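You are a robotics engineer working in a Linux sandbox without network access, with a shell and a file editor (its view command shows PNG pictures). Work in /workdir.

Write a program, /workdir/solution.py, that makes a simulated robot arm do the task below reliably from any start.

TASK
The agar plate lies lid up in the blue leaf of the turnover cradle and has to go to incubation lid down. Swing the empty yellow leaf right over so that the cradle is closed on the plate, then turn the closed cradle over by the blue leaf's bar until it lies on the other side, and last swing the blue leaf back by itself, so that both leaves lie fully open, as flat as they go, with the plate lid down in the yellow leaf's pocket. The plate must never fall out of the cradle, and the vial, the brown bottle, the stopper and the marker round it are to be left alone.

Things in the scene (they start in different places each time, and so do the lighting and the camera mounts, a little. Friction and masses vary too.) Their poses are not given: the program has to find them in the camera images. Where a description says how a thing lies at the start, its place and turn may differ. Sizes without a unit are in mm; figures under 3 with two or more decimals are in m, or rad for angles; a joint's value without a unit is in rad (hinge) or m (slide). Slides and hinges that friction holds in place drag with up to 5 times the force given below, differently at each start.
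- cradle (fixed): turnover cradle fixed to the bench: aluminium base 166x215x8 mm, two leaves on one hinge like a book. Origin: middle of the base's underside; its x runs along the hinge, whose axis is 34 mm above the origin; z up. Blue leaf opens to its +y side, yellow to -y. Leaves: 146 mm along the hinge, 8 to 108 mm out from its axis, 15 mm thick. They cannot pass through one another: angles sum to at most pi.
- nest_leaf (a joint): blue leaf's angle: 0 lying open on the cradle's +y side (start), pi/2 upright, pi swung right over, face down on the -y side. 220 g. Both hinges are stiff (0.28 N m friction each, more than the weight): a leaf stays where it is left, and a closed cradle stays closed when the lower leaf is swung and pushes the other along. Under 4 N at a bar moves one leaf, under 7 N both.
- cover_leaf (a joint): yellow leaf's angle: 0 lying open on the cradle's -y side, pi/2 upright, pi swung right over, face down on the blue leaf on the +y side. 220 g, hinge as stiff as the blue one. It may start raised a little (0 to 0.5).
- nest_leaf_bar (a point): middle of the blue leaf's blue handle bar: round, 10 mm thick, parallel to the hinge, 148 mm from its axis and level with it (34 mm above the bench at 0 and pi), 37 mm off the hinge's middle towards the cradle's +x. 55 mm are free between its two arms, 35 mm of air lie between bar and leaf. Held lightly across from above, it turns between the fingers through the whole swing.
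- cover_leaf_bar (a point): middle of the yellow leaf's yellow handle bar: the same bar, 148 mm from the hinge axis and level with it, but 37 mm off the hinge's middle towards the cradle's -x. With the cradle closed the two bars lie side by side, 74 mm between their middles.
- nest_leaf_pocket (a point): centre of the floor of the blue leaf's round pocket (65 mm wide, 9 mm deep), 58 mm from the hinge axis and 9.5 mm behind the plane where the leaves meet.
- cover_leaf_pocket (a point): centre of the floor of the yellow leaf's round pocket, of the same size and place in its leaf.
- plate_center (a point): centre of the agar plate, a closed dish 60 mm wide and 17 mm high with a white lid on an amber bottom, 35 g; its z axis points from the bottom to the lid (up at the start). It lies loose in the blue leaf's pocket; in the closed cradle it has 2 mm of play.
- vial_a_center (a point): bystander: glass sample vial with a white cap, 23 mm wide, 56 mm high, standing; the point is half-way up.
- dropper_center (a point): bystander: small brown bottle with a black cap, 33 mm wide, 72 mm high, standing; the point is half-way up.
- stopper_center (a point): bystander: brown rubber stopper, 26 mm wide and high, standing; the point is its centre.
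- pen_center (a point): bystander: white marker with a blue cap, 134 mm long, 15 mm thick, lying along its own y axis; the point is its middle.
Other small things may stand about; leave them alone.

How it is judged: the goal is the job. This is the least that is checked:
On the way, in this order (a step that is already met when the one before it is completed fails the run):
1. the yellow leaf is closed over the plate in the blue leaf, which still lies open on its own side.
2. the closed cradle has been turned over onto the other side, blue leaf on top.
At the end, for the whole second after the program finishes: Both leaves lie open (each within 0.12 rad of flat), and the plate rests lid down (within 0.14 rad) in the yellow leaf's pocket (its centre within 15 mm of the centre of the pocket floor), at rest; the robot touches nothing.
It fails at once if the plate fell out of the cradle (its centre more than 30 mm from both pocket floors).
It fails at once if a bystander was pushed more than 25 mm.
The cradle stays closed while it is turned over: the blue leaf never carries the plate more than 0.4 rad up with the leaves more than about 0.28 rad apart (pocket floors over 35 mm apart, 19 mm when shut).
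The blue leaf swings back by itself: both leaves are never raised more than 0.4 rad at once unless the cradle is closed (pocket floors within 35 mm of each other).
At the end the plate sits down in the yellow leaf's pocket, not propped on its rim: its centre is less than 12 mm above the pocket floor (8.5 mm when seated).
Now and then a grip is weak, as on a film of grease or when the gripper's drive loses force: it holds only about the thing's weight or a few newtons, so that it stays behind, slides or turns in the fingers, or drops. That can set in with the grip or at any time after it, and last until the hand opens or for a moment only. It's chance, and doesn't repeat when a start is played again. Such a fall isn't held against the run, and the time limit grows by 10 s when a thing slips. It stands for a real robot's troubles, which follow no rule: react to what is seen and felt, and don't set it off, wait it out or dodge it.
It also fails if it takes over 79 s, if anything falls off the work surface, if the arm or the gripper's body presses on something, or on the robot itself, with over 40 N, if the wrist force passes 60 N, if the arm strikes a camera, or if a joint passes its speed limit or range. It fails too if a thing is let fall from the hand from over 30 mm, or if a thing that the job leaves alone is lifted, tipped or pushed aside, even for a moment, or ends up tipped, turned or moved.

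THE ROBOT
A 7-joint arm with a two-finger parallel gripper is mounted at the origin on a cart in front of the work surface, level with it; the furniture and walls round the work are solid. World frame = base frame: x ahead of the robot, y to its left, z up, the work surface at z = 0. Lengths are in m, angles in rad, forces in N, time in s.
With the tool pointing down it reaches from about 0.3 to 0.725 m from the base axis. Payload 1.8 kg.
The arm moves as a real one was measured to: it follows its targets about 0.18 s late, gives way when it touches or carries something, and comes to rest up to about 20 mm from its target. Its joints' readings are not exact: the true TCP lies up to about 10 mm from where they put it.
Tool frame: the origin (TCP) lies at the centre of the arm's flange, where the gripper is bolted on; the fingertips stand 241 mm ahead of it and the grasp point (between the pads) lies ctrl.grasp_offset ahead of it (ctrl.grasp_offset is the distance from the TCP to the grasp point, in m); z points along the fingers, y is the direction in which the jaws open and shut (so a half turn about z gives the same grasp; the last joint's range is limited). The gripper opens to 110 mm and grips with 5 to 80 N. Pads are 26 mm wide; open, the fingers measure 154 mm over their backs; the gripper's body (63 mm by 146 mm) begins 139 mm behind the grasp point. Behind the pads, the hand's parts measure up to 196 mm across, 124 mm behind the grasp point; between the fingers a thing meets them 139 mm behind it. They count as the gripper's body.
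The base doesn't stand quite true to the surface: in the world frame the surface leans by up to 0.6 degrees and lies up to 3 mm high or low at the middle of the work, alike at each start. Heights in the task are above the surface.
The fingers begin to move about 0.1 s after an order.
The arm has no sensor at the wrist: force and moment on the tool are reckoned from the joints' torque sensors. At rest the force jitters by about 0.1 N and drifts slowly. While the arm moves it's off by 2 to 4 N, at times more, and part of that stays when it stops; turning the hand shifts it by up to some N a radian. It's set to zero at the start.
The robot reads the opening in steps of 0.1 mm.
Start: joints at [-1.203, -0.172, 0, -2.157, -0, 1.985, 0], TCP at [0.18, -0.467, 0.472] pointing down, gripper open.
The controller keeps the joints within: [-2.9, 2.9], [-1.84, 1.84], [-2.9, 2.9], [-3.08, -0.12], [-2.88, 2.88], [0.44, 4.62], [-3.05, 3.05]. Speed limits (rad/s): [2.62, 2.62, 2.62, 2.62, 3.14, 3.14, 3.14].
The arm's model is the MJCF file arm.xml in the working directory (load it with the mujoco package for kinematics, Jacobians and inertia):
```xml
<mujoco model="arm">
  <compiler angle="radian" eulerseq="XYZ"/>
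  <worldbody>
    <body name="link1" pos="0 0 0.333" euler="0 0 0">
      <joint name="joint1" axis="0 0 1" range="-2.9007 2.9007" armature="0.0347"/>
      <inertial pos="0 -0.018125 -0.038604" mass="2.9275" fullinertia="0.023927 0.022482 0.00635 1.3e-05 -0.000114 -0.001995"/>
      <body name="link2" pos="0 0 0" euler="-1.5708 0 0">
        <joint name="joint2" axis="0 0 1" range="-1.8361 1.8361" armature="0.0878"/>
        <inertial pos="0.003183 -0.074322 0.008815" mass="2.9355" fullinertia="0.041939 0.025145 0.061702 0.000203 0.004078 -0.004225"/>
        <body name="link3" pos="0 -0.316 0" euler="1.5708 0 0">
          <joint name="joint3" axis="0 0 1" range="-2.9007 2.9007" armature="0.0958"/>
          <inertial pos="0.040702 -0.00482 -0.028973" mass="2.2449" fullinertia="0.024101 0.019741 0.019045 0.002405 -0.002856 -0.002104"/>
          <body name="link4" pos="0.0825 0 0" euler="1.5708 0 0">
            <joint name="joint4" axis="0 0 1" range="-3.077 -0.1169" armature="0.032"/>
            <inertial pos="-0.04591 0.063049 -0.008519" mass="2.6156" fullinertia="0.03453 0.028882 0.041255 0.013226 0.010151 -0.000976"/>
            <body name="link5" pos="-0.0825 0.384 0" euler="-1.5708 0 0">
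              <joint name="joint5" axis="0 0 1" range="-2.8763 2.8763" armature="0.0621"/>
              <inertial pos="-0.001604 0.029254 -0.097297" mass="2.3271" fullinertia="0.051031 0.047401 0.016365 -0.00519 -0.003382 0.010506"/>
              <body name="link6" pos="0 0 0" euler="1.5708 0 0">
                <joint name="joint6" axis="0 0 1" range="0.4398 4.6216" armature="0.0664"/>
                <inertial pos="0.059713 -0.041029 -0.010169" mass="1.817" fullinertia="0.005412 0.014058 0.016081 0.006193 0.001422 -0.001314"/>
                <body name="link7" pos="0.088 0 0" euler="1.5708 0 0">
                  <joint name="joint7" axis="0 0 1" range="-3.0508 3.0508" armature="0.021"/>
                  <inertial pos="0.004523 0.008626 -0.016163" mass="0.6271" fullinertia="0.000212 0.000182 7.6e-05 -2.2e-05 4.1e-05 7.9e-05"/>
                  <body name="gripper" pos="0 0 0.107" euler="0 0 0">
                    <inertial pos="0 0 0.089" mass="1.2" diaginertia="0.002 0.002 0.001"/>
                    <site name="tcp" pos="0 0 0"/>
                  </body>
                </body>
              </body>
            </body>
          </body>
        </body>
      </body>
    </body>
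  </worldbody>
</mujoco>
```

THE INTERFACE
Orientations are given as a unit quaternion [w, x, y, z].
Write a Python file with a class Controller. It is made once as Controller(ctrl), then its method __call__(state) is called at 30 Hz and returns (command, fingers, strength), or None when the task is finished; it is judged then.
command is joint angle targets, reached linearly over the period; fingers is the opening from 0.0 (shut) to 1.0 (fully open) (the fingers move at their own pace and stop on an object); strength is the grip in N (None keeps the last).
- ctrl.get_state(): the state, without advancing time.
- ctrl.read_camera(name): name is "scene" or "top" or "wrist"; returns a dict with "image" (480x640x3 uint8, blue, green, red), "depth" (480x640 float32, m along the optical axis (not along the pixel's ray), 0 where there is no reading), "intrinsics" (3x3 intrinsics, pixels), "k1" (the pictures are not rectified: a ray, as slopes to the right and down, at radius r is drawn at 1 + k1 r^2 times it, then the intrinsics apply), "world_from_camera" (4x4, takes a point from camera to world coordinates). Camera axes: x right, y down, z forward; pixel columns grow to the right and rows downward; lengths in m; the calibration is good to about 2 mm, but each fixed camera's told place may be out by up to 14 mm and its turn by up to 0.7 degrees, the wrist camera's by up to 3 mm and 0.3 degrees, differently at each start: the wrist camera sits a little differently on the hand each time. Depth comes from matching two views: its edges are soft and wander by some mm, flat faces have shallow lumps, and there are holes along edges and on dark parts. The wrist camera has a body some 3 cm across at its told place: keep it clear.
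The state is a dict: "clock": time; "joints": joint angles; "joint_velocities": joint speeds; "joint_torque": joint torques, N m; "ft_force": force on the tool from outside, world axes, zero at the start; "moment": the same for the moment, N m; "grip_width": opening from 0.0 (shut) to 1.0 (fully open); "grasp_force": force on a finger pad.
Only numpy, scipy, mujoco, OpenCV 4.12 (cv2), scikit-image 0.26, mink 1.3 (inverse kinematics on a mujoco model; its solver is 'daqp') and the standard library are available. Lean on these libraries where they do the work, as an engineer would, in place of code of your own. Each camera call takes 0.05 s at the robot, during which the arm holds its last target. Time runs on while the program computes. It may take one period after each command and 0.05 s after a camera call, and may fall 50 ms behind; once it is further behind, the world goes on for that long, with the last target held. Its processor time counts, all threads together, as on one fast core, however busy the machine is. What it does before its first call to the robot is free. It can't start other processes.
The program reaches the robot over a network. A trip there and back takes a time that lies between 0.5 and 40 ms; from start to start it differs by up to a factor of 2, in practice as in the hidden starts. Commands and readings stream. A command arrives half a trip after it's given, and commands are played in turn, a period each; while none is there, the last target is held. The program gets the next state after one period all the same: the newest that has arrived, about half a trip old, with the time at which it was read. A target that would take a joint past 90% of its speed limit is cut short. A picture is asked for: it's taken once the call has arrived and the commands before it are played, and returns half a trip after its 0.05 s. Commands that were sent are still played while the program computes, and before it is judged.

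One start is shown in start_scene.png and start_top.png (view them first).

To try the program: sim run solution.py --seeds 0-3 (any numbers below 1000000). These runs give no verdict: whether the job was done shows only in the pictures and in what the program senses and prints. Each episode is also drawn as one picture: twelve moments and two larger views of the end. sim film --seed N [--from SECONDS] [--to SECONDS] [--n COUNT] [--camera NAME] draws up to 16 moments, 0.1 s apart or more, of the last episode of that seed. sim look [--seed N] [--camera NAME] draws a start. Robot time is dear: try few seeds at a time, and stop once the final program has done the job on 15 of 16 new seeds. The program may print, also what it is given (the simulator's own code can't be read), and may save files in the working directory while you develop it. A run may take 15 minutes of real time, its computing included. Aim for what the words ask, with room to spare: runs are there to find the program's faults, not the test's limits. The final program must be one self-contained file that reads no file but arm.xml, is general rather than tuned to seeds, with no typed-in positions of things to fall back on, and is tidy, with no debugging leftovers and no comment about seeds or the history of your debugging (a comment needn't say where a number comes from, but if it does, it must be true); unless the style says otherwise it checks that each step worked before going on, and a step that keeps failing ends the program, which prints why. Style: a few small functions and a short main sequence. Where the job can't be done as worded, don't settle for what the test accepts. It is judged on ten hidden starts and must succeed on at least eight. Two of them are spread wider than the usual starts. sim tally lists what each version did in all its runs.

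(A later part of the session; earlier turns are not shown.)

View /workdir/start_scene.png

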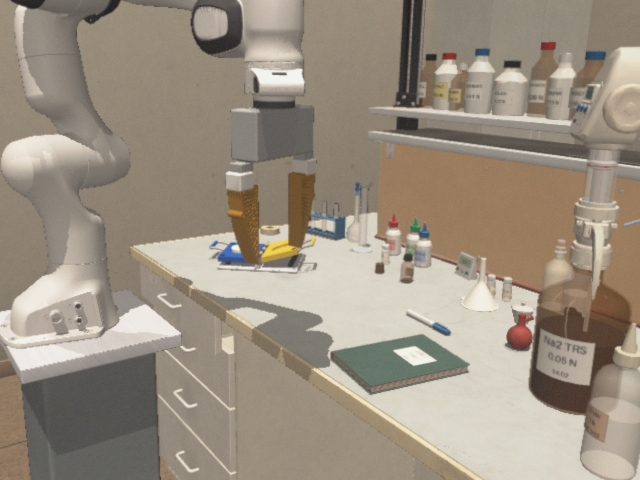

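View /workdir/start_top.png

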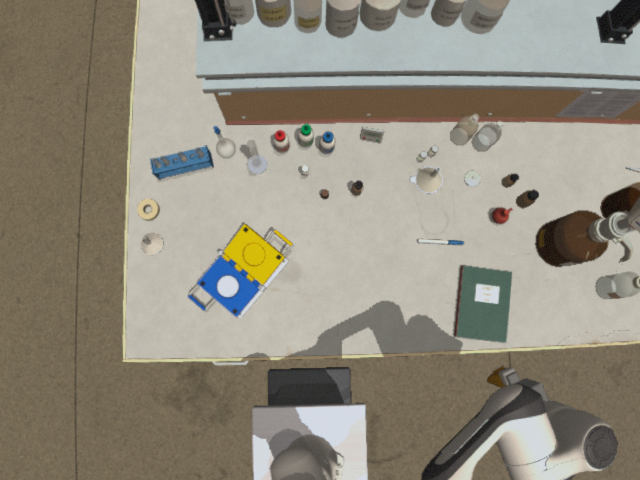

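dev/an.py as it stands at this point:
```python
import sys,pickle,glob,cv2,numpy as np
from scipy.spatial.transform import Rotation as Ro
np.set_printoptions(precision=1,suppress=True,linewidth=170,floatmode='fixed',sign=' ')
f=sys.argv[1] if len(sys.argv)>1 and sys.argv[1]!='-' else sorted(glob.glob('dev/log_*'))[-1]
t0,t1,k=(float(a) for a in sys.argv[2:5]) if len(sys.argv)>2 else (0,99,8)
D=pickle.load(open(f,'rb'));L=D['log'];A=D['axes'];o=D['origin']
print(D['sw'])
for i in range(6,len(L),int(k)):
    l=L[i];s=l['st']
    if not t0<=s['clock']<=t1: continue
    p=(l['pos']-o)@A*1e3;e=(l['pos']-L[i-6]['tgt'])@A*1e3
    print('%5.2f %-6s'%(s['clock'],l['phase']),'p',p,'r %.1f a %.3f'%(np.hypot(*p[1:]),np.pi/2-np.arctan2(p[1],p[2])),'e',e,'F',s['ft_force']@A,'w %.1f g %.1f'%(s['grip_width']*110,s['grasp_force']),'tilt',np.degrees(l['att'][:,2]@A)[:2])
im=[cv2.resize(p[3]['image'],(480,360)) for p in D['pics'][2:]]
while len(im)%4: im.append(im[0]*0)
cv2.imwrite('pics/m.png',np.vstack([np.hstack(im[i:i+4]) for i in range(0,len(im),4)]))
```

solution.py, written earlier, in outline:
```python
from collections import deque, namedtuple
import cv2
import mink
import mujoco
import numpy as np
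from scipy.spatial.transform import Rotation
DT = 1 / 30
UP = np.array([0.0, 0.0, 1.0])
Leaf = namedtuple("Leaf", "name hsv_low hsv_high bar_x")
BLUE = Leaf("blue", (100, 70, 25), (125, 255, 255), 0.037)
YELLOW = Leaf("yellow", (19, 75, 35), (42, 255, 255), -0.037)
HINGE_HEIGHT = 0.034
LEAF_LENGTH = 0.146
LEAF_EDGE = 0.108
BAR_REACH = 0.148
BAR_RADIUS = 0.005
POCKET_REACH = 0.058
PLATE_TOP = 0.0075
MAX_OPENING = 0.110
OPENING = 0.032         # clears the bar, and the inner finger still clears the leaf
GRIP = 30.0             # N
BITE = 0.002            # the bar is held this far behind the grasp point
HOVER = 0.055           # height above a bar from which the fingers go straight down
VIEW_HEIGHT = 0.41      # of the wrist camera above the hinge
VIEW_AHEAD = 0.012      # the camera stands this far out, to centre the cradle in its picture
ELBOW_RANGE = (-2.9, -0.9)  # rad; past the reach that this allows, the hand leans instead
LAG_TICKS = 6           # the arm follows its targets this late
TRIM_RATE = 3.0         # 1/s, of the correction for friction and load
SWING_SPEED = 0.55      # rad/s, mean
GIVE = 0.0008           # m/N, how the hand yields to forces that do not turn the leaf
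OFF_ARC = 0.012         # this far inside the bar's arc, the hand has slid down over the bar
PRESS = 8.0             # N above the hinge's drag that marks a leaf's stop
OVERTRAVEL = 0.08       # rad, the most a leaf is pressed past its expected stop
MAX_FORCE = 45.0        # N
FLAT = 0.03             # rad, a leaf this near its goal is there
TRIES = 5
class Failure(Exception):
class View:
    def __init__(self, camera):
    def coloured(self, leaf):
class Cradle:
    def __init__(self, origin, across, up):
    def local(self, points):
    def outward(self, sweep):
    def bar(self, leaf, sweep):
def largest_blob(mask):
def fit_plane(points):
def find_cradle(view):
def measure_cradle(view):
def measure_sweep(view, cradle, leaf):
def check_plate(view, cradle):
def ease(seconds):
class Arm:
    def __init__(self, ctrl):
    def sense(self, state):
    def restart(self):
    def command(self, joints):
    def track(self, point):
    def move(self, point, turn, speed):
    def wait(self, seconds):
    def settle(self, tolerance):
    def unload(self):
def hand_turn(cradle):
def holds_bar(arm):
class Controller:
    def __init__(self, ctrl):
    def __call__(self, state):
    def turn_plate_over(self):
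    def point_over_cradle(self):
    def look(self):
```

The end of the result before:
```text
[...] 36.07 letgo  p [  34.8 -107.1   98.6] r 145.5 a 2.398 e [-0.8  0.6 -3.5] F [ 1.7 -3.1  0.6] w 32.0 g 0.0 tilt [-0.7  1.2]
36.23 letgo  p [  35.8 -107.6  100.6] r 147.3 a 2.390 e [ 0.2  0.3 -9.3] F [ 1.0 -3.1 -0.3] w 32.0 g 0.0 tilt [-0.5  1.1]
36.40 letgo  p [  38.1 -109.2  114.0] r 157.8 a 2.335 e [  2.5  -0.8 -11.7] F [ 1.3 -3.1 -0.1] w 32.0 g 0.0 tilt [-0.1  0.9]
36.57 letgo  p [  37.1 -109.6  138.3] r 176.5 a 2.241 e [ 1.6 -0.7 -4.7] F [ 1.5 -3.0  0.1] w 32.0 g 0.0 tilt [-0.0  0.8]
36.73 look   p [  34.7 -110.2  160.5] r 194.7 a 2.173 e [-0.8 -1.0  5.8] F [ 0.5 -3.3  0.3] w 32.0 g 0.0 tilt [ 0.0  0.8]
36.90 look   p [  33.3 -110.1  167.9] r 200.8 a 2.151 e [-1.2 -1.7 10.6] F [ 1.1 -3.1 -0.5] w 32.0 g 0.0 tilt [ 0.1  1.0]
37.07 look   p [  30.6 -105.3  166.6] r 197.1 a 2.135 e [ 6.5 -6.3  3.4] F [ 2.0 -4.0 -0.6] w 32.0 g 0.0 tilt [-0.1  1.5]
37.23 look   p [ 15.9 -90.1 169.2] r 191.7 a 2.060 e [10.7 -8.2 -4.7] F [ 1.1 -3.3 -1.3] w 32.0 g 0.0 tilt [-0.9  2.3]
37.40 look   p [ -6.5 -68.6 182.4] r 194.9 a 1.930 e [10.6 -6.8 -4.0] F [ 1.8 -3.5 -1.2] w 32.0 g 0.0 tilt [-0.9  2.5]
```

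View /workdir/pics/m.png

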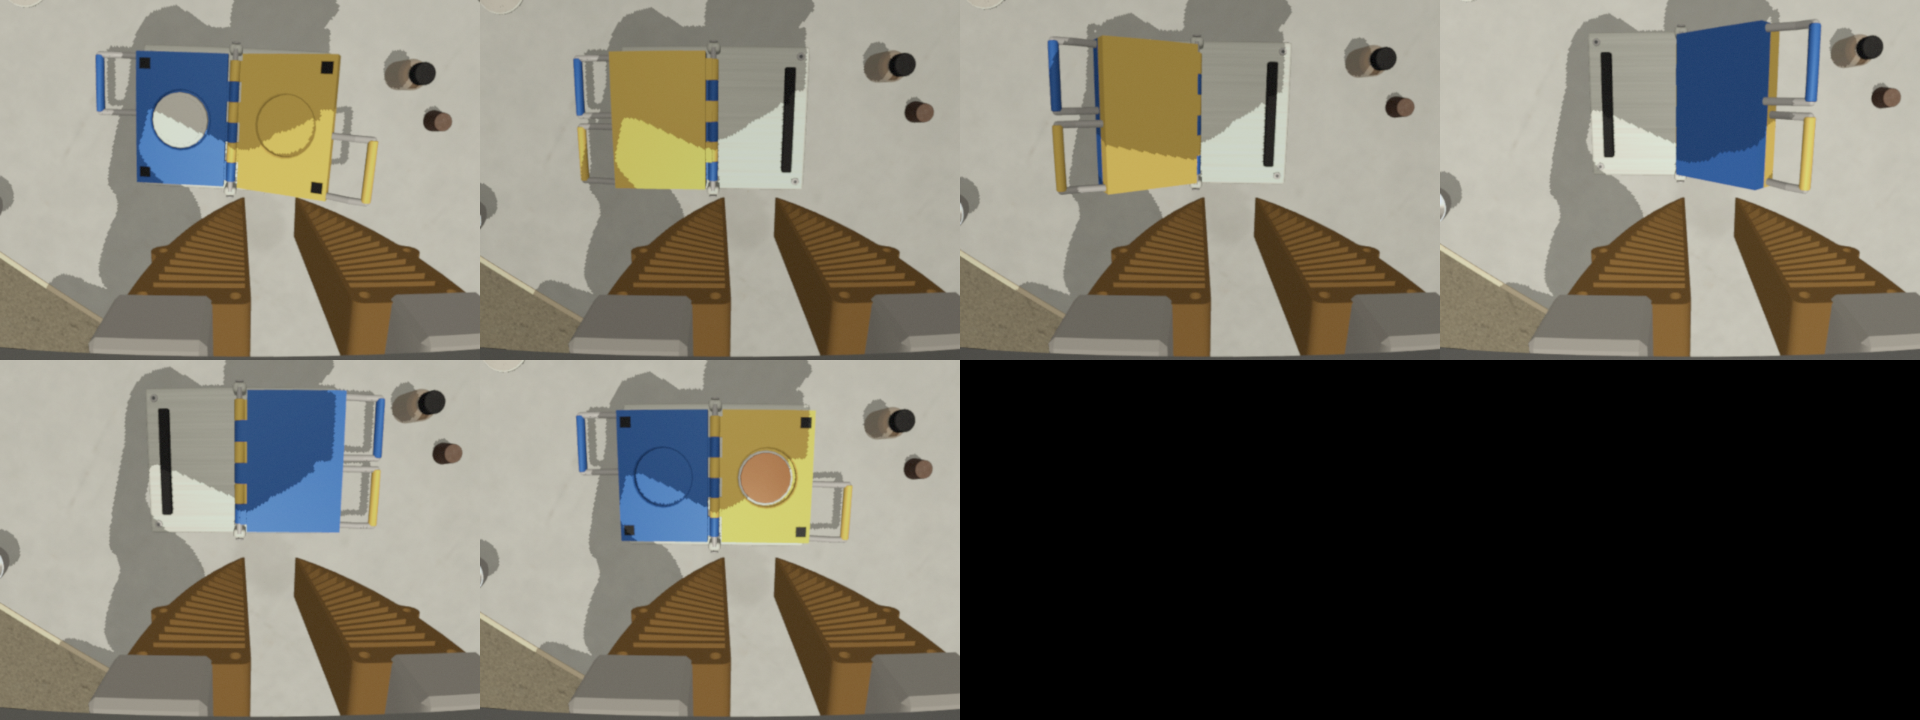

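```bash
cd /workdir; cat > dev/t2.py <<'E'
import sys;sys.path.insert(0,'.')
from solution import *
import pickle,glob
np.set_printoptions(precision=1,suppress=True,linewidth=170)
for f in sorted(glob.glob('dev/log_*')):
    D=pickle.load(open(f,'rb'));v=View(D['pics'][2][3]);c=measure_cradle(v);print(f)
    for k in (2,-1):
        v=View(D['pics'][k][3]);lo=c.local(v.points)
        m=(v.depth>.27)&(lo[...,2]>-.024)&(lo[...,2]<.1)&((abs(lo[...,0])>.09)|(abs(lo[...,1])>.165))&(abs(lo[...,1])<.28)&(abs(lo[...,0])<.15)
        n,l,st,_=cv2.connectedComponentsWithStats(m.astype('u1'))
        for i in range(1,n):
            if st[i,4]>150:
                p=lo[l==i]*1e3;top=p[p[:,2]>np.percentile(p[:,2],97)-4]
                print('  ',k,st[i,4],'lo',np.percentile(p,2,axis=0),'hi',np.percentile(p,98,axis=0),'top',top.mean(0))
D=pickle.load(open('dev/log_1799218609661.pkl','rb'))
o=[]
for k in (2,-2,-1):
    v=View(D['pics'][k][3]);c=Cradle(D['origin'],D['axes'][:,1],D['axes'][:,2]);lo=c.local(v.points)
    h=cv2.applyColorMap(np.clip((lo[...,2]+.04)/.09*255,0,255).astype('u1'),cv2.COLORMAP_JET);h[v.depth==0]=0
    o.append(np.vstack([cv2.resize(a[0:240,420:640],None,fx=3,fy=3,interpolation=0) for a in (D['pics'][k][3]['image'],h)]))
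cv2.imwrite('pics/m.png',np.hstack(o))
E
python dev/t2.py; python dev/an.py dev/log_1799218609661.pkl 46 55 4 | cut -c1-150; python dev/t2.py >/dev/null
```

View /workdir/pics/m.png

```text
dev/log_1799217692292.pkl
dev/log_1799218046626.pkl
   2 1758 lo [  67.2 -212.5  -22.7] hi [ 105.  -163.    39.4] top [  83.8 -174.3   37.8]
   -1 1827 lo [  67.9 -210.   -22.6] hi [ 106.9 -162.3   40. ] top [  83.  -174.4   38.5]
dev/log_1799218046839.pkl
dev/log_1799218047257.pkl
   2 3107 lo [  64.3 -275.8  -23.4] hi [ 124.3 -242.     8.7] top [  91.5 -261.9    6.8]
   2 1097 lo [ -86.2 -277.8  -23.8] hi [ -67.7 -176.1  -18.5] top [ -76.8 -229.9  -21. ]
   -1 3041 lo [  63.3 -274.9  -23.5] hi [ 120.9 -242.7    7.8] top [  93.9 -261.1    5.9]
   -1 1097 lo [ -85.9 -278.2  -23.8] hi [ -67.7 -177.   -18.7] top [ -76.9 -229.1  -21.2]
dev/log_1799218049476.pkl
   -1 312 lo [  8.1 265.1 -22.8] hi [ 37.  278.2   1.7] top [ 20.1 267.   -0.4]
dev/log_1799218549865.pkl
dev/log_1799218551867.pkl
   2 758 lo [118.2 -48.7 -23.1] hi [137.3 -25.   -5.5] top [127.7 -36.7  -7.4]
   2 1978 lo [ 111.2 -226.6  -22.9] hi [ 146.4 -203.6   30.2] top [ 129.9 -206.9   28.5]
   2 2354 lo [   3.2 -216.2  -22.2] hi [  34.5 -172.5   39.2] top [  18.1 -186.4   37.9]
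   -1 618 lo [116.8 -48.9 -23.4] hi [132.  -25.1  -5.6] top [124.5 -37.   -7.4]
   -1 1425 lo [ 112.2 -231.7  -22.8] hi [ 137.  -203.    30.7] top [ 124.3 -207.9   29.1]
   -1 2412 lo [   3.3 -227.4  -22.5] hi [  35.7 -171.3   39.1] top [  18.8 -186.5   37.7]
dev/log_1799218602425.pkl
dev/log_1799218609661.pkl
   2 2308 lo [  46.5 -222.9  -22.5] hi [  79.2 -172.1   39.3] top [  61.5 -188.5   38. ]
   2 750 lo [   3.5 -255.5  -23.6] hi [  23.5 -226.6   -6.6] top [  14.  -238.7   -8.2]
   -1 170 lo [132.9 242.7 -24. ] hi [139.1 269.6 -19. ] top [136.3 255.4 -21.2]
   -1 2202 lo [  46.  -222.7  -22.5] hi [  78.7 -174.    39.4] top [  61.4 -190.3   38.1]
   -1 805 lo [   2.  -256.5  -23.2] hi [  23.8 -226.    -6.2] top [  12.6 -237.    -7.9]
[('yellow', np.float64(2.744711115252249), 0.0, 8.7083, array([ 2.0, -1.9,  0.8])), ('blue', np.float64(0.0006718007564785466), 3.141592653589793, 22.
46.10 swing  p [  37.3 -143.8   -5.0] r 143.9 a 3.176 e [ 1.9 -2.6  6.5] F [-1.1  1.3 18.8] w 6.8 g 30.0 tilt [ 0.3  1.4]
46.23 letgo  p [  37.2 -143.8   -5.1] r 143.8 a 3.177 e [ 1.8 -2.5  6.4] F [-1.3  1.3 20.5] w 6.8 g 30.0 tilt [ 0.4  1.3]
46.37 letgo  p [  37.2 -143.7   -5.1] r 143.8 a 3.177 e [ 1.8 -2.4  6.4] F [-1.0  1.1 20.3] w 6.8 g 30.0 tilt [ 0.4  1.3]
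46.50 letgo  p [  37.3 -143.7   -4.9] r 143.8 a 3.176 e [ 1.9 -2.4  6.6] F [-0.6  0.1 16.1] w 6.8 g 30.0 tilt [ 0.4  1.3]
46.63 letgo  p [  37.5 -143.7   -4.6] r 143.8 a 3.174 e [ 2.0 -2.3  6.9] F [-0.1 -1.3  9.8] w 6.8 g 30.0 tilt [ 0.4  1.3]
46.77 letgo  p [  37.6 -143.7   -4.4] r 143.7 a 3.172 e [ 2.2 -2.3  7.1] F [ 0.1 -2.3  5.5] w 6.8 g 30.0 tilt [ 0.4  1.3]
46.90 letgo  p [  37.5 -143.6   -4.7] r 143.6 a 3.174 e [ 2.1 -2.2  6.8] F [ 1.1 -2.7  0.5] w 18.4 g 0.0 tilt [ 0.4  1.3]
47.03 letgo  p [  36.8 -143.1   -6.7] r 143.3 a 3.188 e [-0.8  0.6 -2.2] F [ 1.0 -2.2  0.5] w 31.2 g 0.1 tilt [ 0.3  1.4]
47.17 letgo  p [  36.4 -142.9   -7.7] r 143.1 a 3.195 e [-1.2  0.8 -3.2] F [ 0.7 -2.0  0.5] w 31.9 g 0.1 tilt [ 0.2  1.4]
47.30 letgo  p [  36.4 -142.9   -7.7] r 143.1 a 3.195 e [-1.2  0.8 -4.1] F [ 0.7 -2.0  0.6] w 32.0 g 0.1 tilt [ 0.2  1.4]
47.43 letgo  p [  37.3 -143.4   -5.6] r 143.5 a 3.181 e [-0.3  0.5 -9.0] F [ 0.1 -2.3 -1.0] w 32.0 g 0.0 tilt [ 0.4  1.4]
47.57 letgo  p [  39.4 -144.9    4.1] r 144.9 a 3.113 e [  1.8  -0.6 -12.2] F [ 1.6 -2.7 -1.3] w 32.0 g 0.0 tilt [ 0.7  1.2]
47.70 letgo  p [  39.9 -145.7   23.4] r 147.6 a 2.982 e [ 2.3 -0.9 -9.7] F [ 2.1 -2.6 -1.1] w 32.0 g 0.0 tilt [ 0.7  1.2]
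47.83 letgo  p [  39.1 -146.0   48.9] r 154.0 a 2.818 e [ 1.5 -0.7 -2.4] F [ 0.6 -3.8 -0.5] w 32.0 g 0.0 tilt [ 0.5  1.3]
47.97 letgo  p [  37.5 -145.9   73.5] r 163.3 a 2.675 e [-0.1 -0.1  5.4] F [ 1.7 -3.0 -0.1] w 32.0 g 0.0 tilt [ 0.3  1.4]
48.10 letgo  p [  36.0 -145.6   90.9] r 171.6 a 2.584 e [-1.5  0.6  9.9] F [ 0.7 -2.8  1.4] w 32.0 g 0.0 tilt [ 0.2  1.4]
48.23 look   p [  35.7 -145.6   97.7] r 175.3 a 2.550 e [-1.9  0.8  9.7] F [ 0.5 -2.5  0.8] w 32.0 g 0.0 tilt [ 0.1  1.5]
48.37 look   p [  35.2 -145.2   97.2] r 174.8 a 2.552 e [-1.8  0.4  7.5] F [ 0.1 -2.4 -0.4] w 32.0 g 0.0 tilt [-0.0  1.6]
48.50 look   p [  35.4 -143.5   97.0] r 173.3 a 2.547 e [ 3.3 -4.2  0.9] F [ 0.5 -3.3 -0.2] w 32.0 g 0.0 tilt [-0.0  1.7]
48.63 look   p [  32.1 -136.3  100.0] r 169.0 a 2.509 e [ 8.9 -8.9 -8.4] F [ 1.4 -3.1 -0.9] w 32.0 g 0.0 tilt [-0.3  1.9]
48.77 look   p [  23.5 -121.5  112.8] r 165.8 a 2.394 e [ 12.6 -10.3 -12.0] F [ 0.7 -3.0 -0.2] w 32.0 g 0.0 tilt [-0.5  2.0]
48.90 look   p [  10.2 -100.4  135.9] r 169.0 a 2.207 e [13.3 -7.6 -7.8] F [ 1.6 -3.3 -0.2] w 32.0 g 0.0 tilt [-0.4  2.0]
49.03 look   p [ -8.0 -76.2 162.9] r 179.8 a 2.008 e [ 9.4 -2.2 -0.1] F [ 1.9 -2.8 -0.1] w 32.0 g 0.0 tilt [-0.1  1.8]
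49.17 look   p [-29.2 -53.6 185.6] r 193.1 a 1.852 e [ 1.0  3.5  5.3] F [ 1.4 -2.7  0.8] w 32.0 g 0.0 tilt [ 0.2  1.6]
49.30 look   p [-49.1 -36.7 199.5] r 202.9 a 1.753 e [-8.9  7.3  5.9] F [ 0.6 -2.3  0.5] w 32.0 g 0.0 tilt [ 0.3  1.6]
49.43 look   p [-62.4 -27.7 204.9] r 206.8 a 1.705 e [-16.3   8.5   3.3] F [ 0.9 -1.9  0.7] w 32.0 g 0.0 tilt [ 0.2  1.6]
49.57 look   p [-66.5 -25.8 204.3] r 205.9 a 1.696 e [-19.0   8.6   0.8] F [ 1.6 -2.6 -0.1] w 32.0 g 0.0 tilt [-0.0  1.7]
49.70 look   p [-67.0 -25.7 201.3] r 203.0 a 1.698 e [-19.5   8.6  -2.1] F [ 1.7 -3.0 -0.2] w 32.0 g 0.0 tilt [-0.3  1.8]
49.89 take   p [-61.9 -28.4 198.7] r 200.7 a 1.713 e [-14.4   5.9  -4.7] F [ 2.1 -2.9 -0.5] w 32.0 g 0.0 tilt [-0.3  1.8]
50.02 take   p [-55.7 -31.5 198.5] r 201.0 a 1.728 e [-8.3  3.0 -4.8] F [ 1.4 -3.5 -0.2] w 32.0 g 0.0 tilt [-0.1  1.7]
50.16 take   p [-48.8 -35.7 197.6] r 200.8 a 1.750 e [-3.8  1.9 -1.5] F [ 1.4 -2.1  0.7] w 32.0 g 0.0 tilt [ 0.1  1.6]
50.29 take   p [-42.1 -41.7 192.6] r 197.0 a 1.784 e [-2.4  3.1  2.7] F [ 1.3 -1.5  1.0] w 32.0 g 0.0 tilt [-0.0  1.6]
50.42 take   p [-34.3 -50.4 181.2] r 188.1 a 1.842 e [-2.5  5.0  5.2] F [ 1.0 -2.7  1.2] w 32.0 g 0.0 tilt [-0.2  1.6]
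50.56 take   p [-24.2 -63.3 163.2] r 175.1 a 1.941 e [-2.2  5.3  4.5] F [ 0.7 -2.7  0.8] w 32.0 g 0.0 tilt [-0.3  1.6]
50.69 take   p [-13.7 -80.2 140.4] r 161.7 a 2.090 e [-2.7  3.3  1.2] F [-0.1 -1.8 -0.9] w 32.0 g 0.0 tilt [-0.3  1.6]
50.83 take   p [ -3.4 -98.7 116.1] r 152.4 a 2.276 e [-3.9  0.2 -2.9] F [ 0.3 -2.5 -0.7] w 32.0 g 0.0 tilt [-0.4  1.6]
50.96 take   p [   6.6 -116.2   93.5] r 149.2 a 2.464 e [-4.9 -2.4 -6.0] F [ 0.2 -2.5 -0.2] w 32.0 g 0.0 tilt [-0.4  1.6]
51.09 take   p [  16.6 -130.7   75.1] r 150.7 a 2.620 e [-4.8 -3.7 -7.2] F [ 0.6 -3.3 -0.1] w 32.0 g 0.0 tilt [-0.4  1.6]
51.23 take   p [  26.9 -141.9   61.8] r 154.8 a 2.731 e [-2.3 -4.4 -6.7] F [ 0.8 -2.0 -0.7] w 32.0 g 0.0 tilt [-0.2  1.4]
51.36 take   p [  36.5 -149.4   53.5] r 158.7 a 2.798 e [ 1.9 -4.7 -5.6] F [ 0.8 -3.1 -0.2] w 32.0 g 0.0 tilt [ 0.2  1.3]
51.49 take   p [  43.4 -153.0   50.3] r 161.0 a 2.824 e [ 6.5 -5.1 -4.7] F [ 0.9 -2.8 -0.4] w 32.0 g 0.0 tilt [ 0.6  1.1]
51.62 take   p [  46.3 -153.2   51.6] r 161.7 a 2.817 e [ 9.3 -5.3 -3.3] F [ 0.4 -2.2 -0.3] w 32.0 g 0.0 tilt [ 0.8  1.1]
51.76 take   p [  46.5 -152.3   53.6] r 161.4 a 2.803 e [ 9.5 -4.3 -1.2] F [ 1.0 -2.4 -0.2] w 32.0 g 0.0 tilt [ 0.7  1.3]
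51.89 take   p [  45.1 -151.4   53.8] r 160.6 a 2.800 e [ 8.2 -3.4 -1.1] F [ 0.8 -2.2 -0.1] w 32.0 g 0.0 tilt [ 0.5  1.4]
52.02 take   p [  43.5 -151.0   53.7] r 160.3 a 2.800 e [ 6.5 -3.0 -1.1] F [ 0.9 -2.4 -0.2] w 32.0 g 0.0 tilt [ 0.2  1.6]
52.16 take   p [  42.5 -151.1   54.5] r 160.6 a 2.795 e [ 5.5 -3.1 -0.3] F [ 0.9 -2.5 -0.1] w 32.0 g 0.0 tilt [ 0.1  1.6]
52.29 take   p [  41.7 -151.1   55.6] r 161.0 a 2.789 e [ 4.8 -3.1  0.8] F [ 1.2 -2.5  0.2] w 32.0 g 0.0 tilt [ 0.1  1.6]
52.42 take   p [  39.8 -150.0   56.0] r 160.1 a 2.784 e [ 2.8 -2.0  1.2] F [ 0.8 -2.7  0.0] w 32.0 g 0.0 tilt [-0.0  1.7]
52.56 take   p [  37.0 -148.5   56.0] r 158.7 a 2.781 e [ 0.1 -0.5  1.1] F [ 0.7 -3.1  0.3] w 32.0 g 0.0 tilt [-0.3  1.8]
52.69 take   p [  34.6 -147.0   55.8] r 157.2 a 2.779 e [-2.4  1.0  0.9] F [ 0.9 -3.2  0.2] w 32.0 g 0.0 tilt [-0.4  2.0]
52.83 take   p [  32.8 -145.8   55.3] r 155.9 a 2.779 e [-4.1  2.2  1.0] F [ 0.9 -3.0  0.4] w 32.0 g 0.0 tilt [-0.6  2.1]
52.96 take   p [  31.9 -145.1   53.6] r 154.7 a 2.788 e [-5.1  2.7  1.9] F [ 0.9 -2.8  0.5] w 32.0 g 0.0 tilt [-0.7  2.1]
53.09 take   p [  32.3 -145.2   50.5] r 153.7 a 2.807 e [-4.7  2.6  3.3] F [ 1.0 -2.5  0.1] w 32.0 g 0.0 tilt [-0.5  2.0]
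53.23 take   p [  32.6 -145.2   46.1] r 152.4 a 2.834 e [-4.4  2.3  5.0] F [ 0.7 -3.1  0.4] w 32.0 g 0.0 tilt [-0.2  1.9]
53.36 take   p [  33.0 -145.3   39.8] r 150.7 a 2.874 e [-3.9  2.1  5.7] F [ 0.1 -3.3  0.1] w 32.0 g 0.0 tilt [-0.0  1.8]
53.49 take   p [  34.0 -145.6   30.8] r 148.8 a 2.933 e [-3.0  1.6  4.4] F [ 0.2 -2.7  0.3] w 32.0 g 0.0 tilt [ 0.1  1.7]
53.62 take   p [  34.9 -145.8   20.1] r 147.1 a 3.004 e [-2.1  1.2  1.3] F [ 0.5 -2.8  0.4] w 32.0 g 0.0 tilt [ 0.1  1.7]
53.76 take   p [  35.3 -145.7   10.0] r 146.0 a 3.073 e [-1.7  1.1 -2.0] F [ 1.0 -2.9 -0.1] w 32.0 g 0.0 tilt [ 0.0  1.8]
53.89 take   p [  35.4 -145.5    2.4] r 145.5 a 3.125 e [-1.6  1.1 -3.9] F [ 0.6 -3.4 -0.3] w 32.0 g 0.0 tilt [-0.0  1.8]
54.02 take   p [  35.5 -145.4   -1.5] r 145.4 a 3.152 e [-1.5  1.0 -3.8] F [ 1.2 -3.1 -0.2] w 32.0 g 0.0 tilt [-0.0  1.8]
54.16 take   p [  35.6 -145.5   -2.3] r 145.5 a 3.157 e [-1.4  0.9 -2.4] F [ 1.0 -3.0  0.3] w 32.0 g 0.0 tilt [-0.0  1.8]
54.29 take   p [  35.8 -145.6   -2.2] r 145.6 a 3.157 e [-1.2  0.8 -2.1] F [ 1.1 -2.9  0.1] w 32.0 g 0.0 tilt [ 0.0  1.8]
54.42 take   p [  36.1 -145.7   -1.9] r 145.7 a 3.155 e [-0.9  0.6 -1.8] F [ 0.8  1.2  2.5] w 10.6 g 5.1 tilt [ 0.0  1.8]
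54.56 take   p [  36.3 -144.0   -1.9] r 144.0 a 3.155 e [-0.7  2.4 -1.8] F [-0.7 -1.3  1.1] w 6.8 g 30.0 tilt [ 0.0  2.0]
54.69 take   p [  36.3 -144.0   -1.9] r 144.0 a 3.155 e [-0.7  2.4 -1.8] F [-0.9 -1.4  1.2] w 6.8 g 30.0 tilt [ 0.0  2.0]
54.83 swing  p [  36.3 -144.0   -1.9] r 144.0 a 3.155 e [-0.7  2.4 -1.8] F [-0.9 -1.4  0.9] w 6.8 g 30.0 tilt [ 0.0  2.0]
54.96 swing  p [  36.3 -144.0   -1.9] r 144.0 a 3.155 e [ 0.8 -1.2 -1.9] F [-1.0 -1.5  0.9] w 6.8 g 30.0 tilt [ 0.1  2.0]
```

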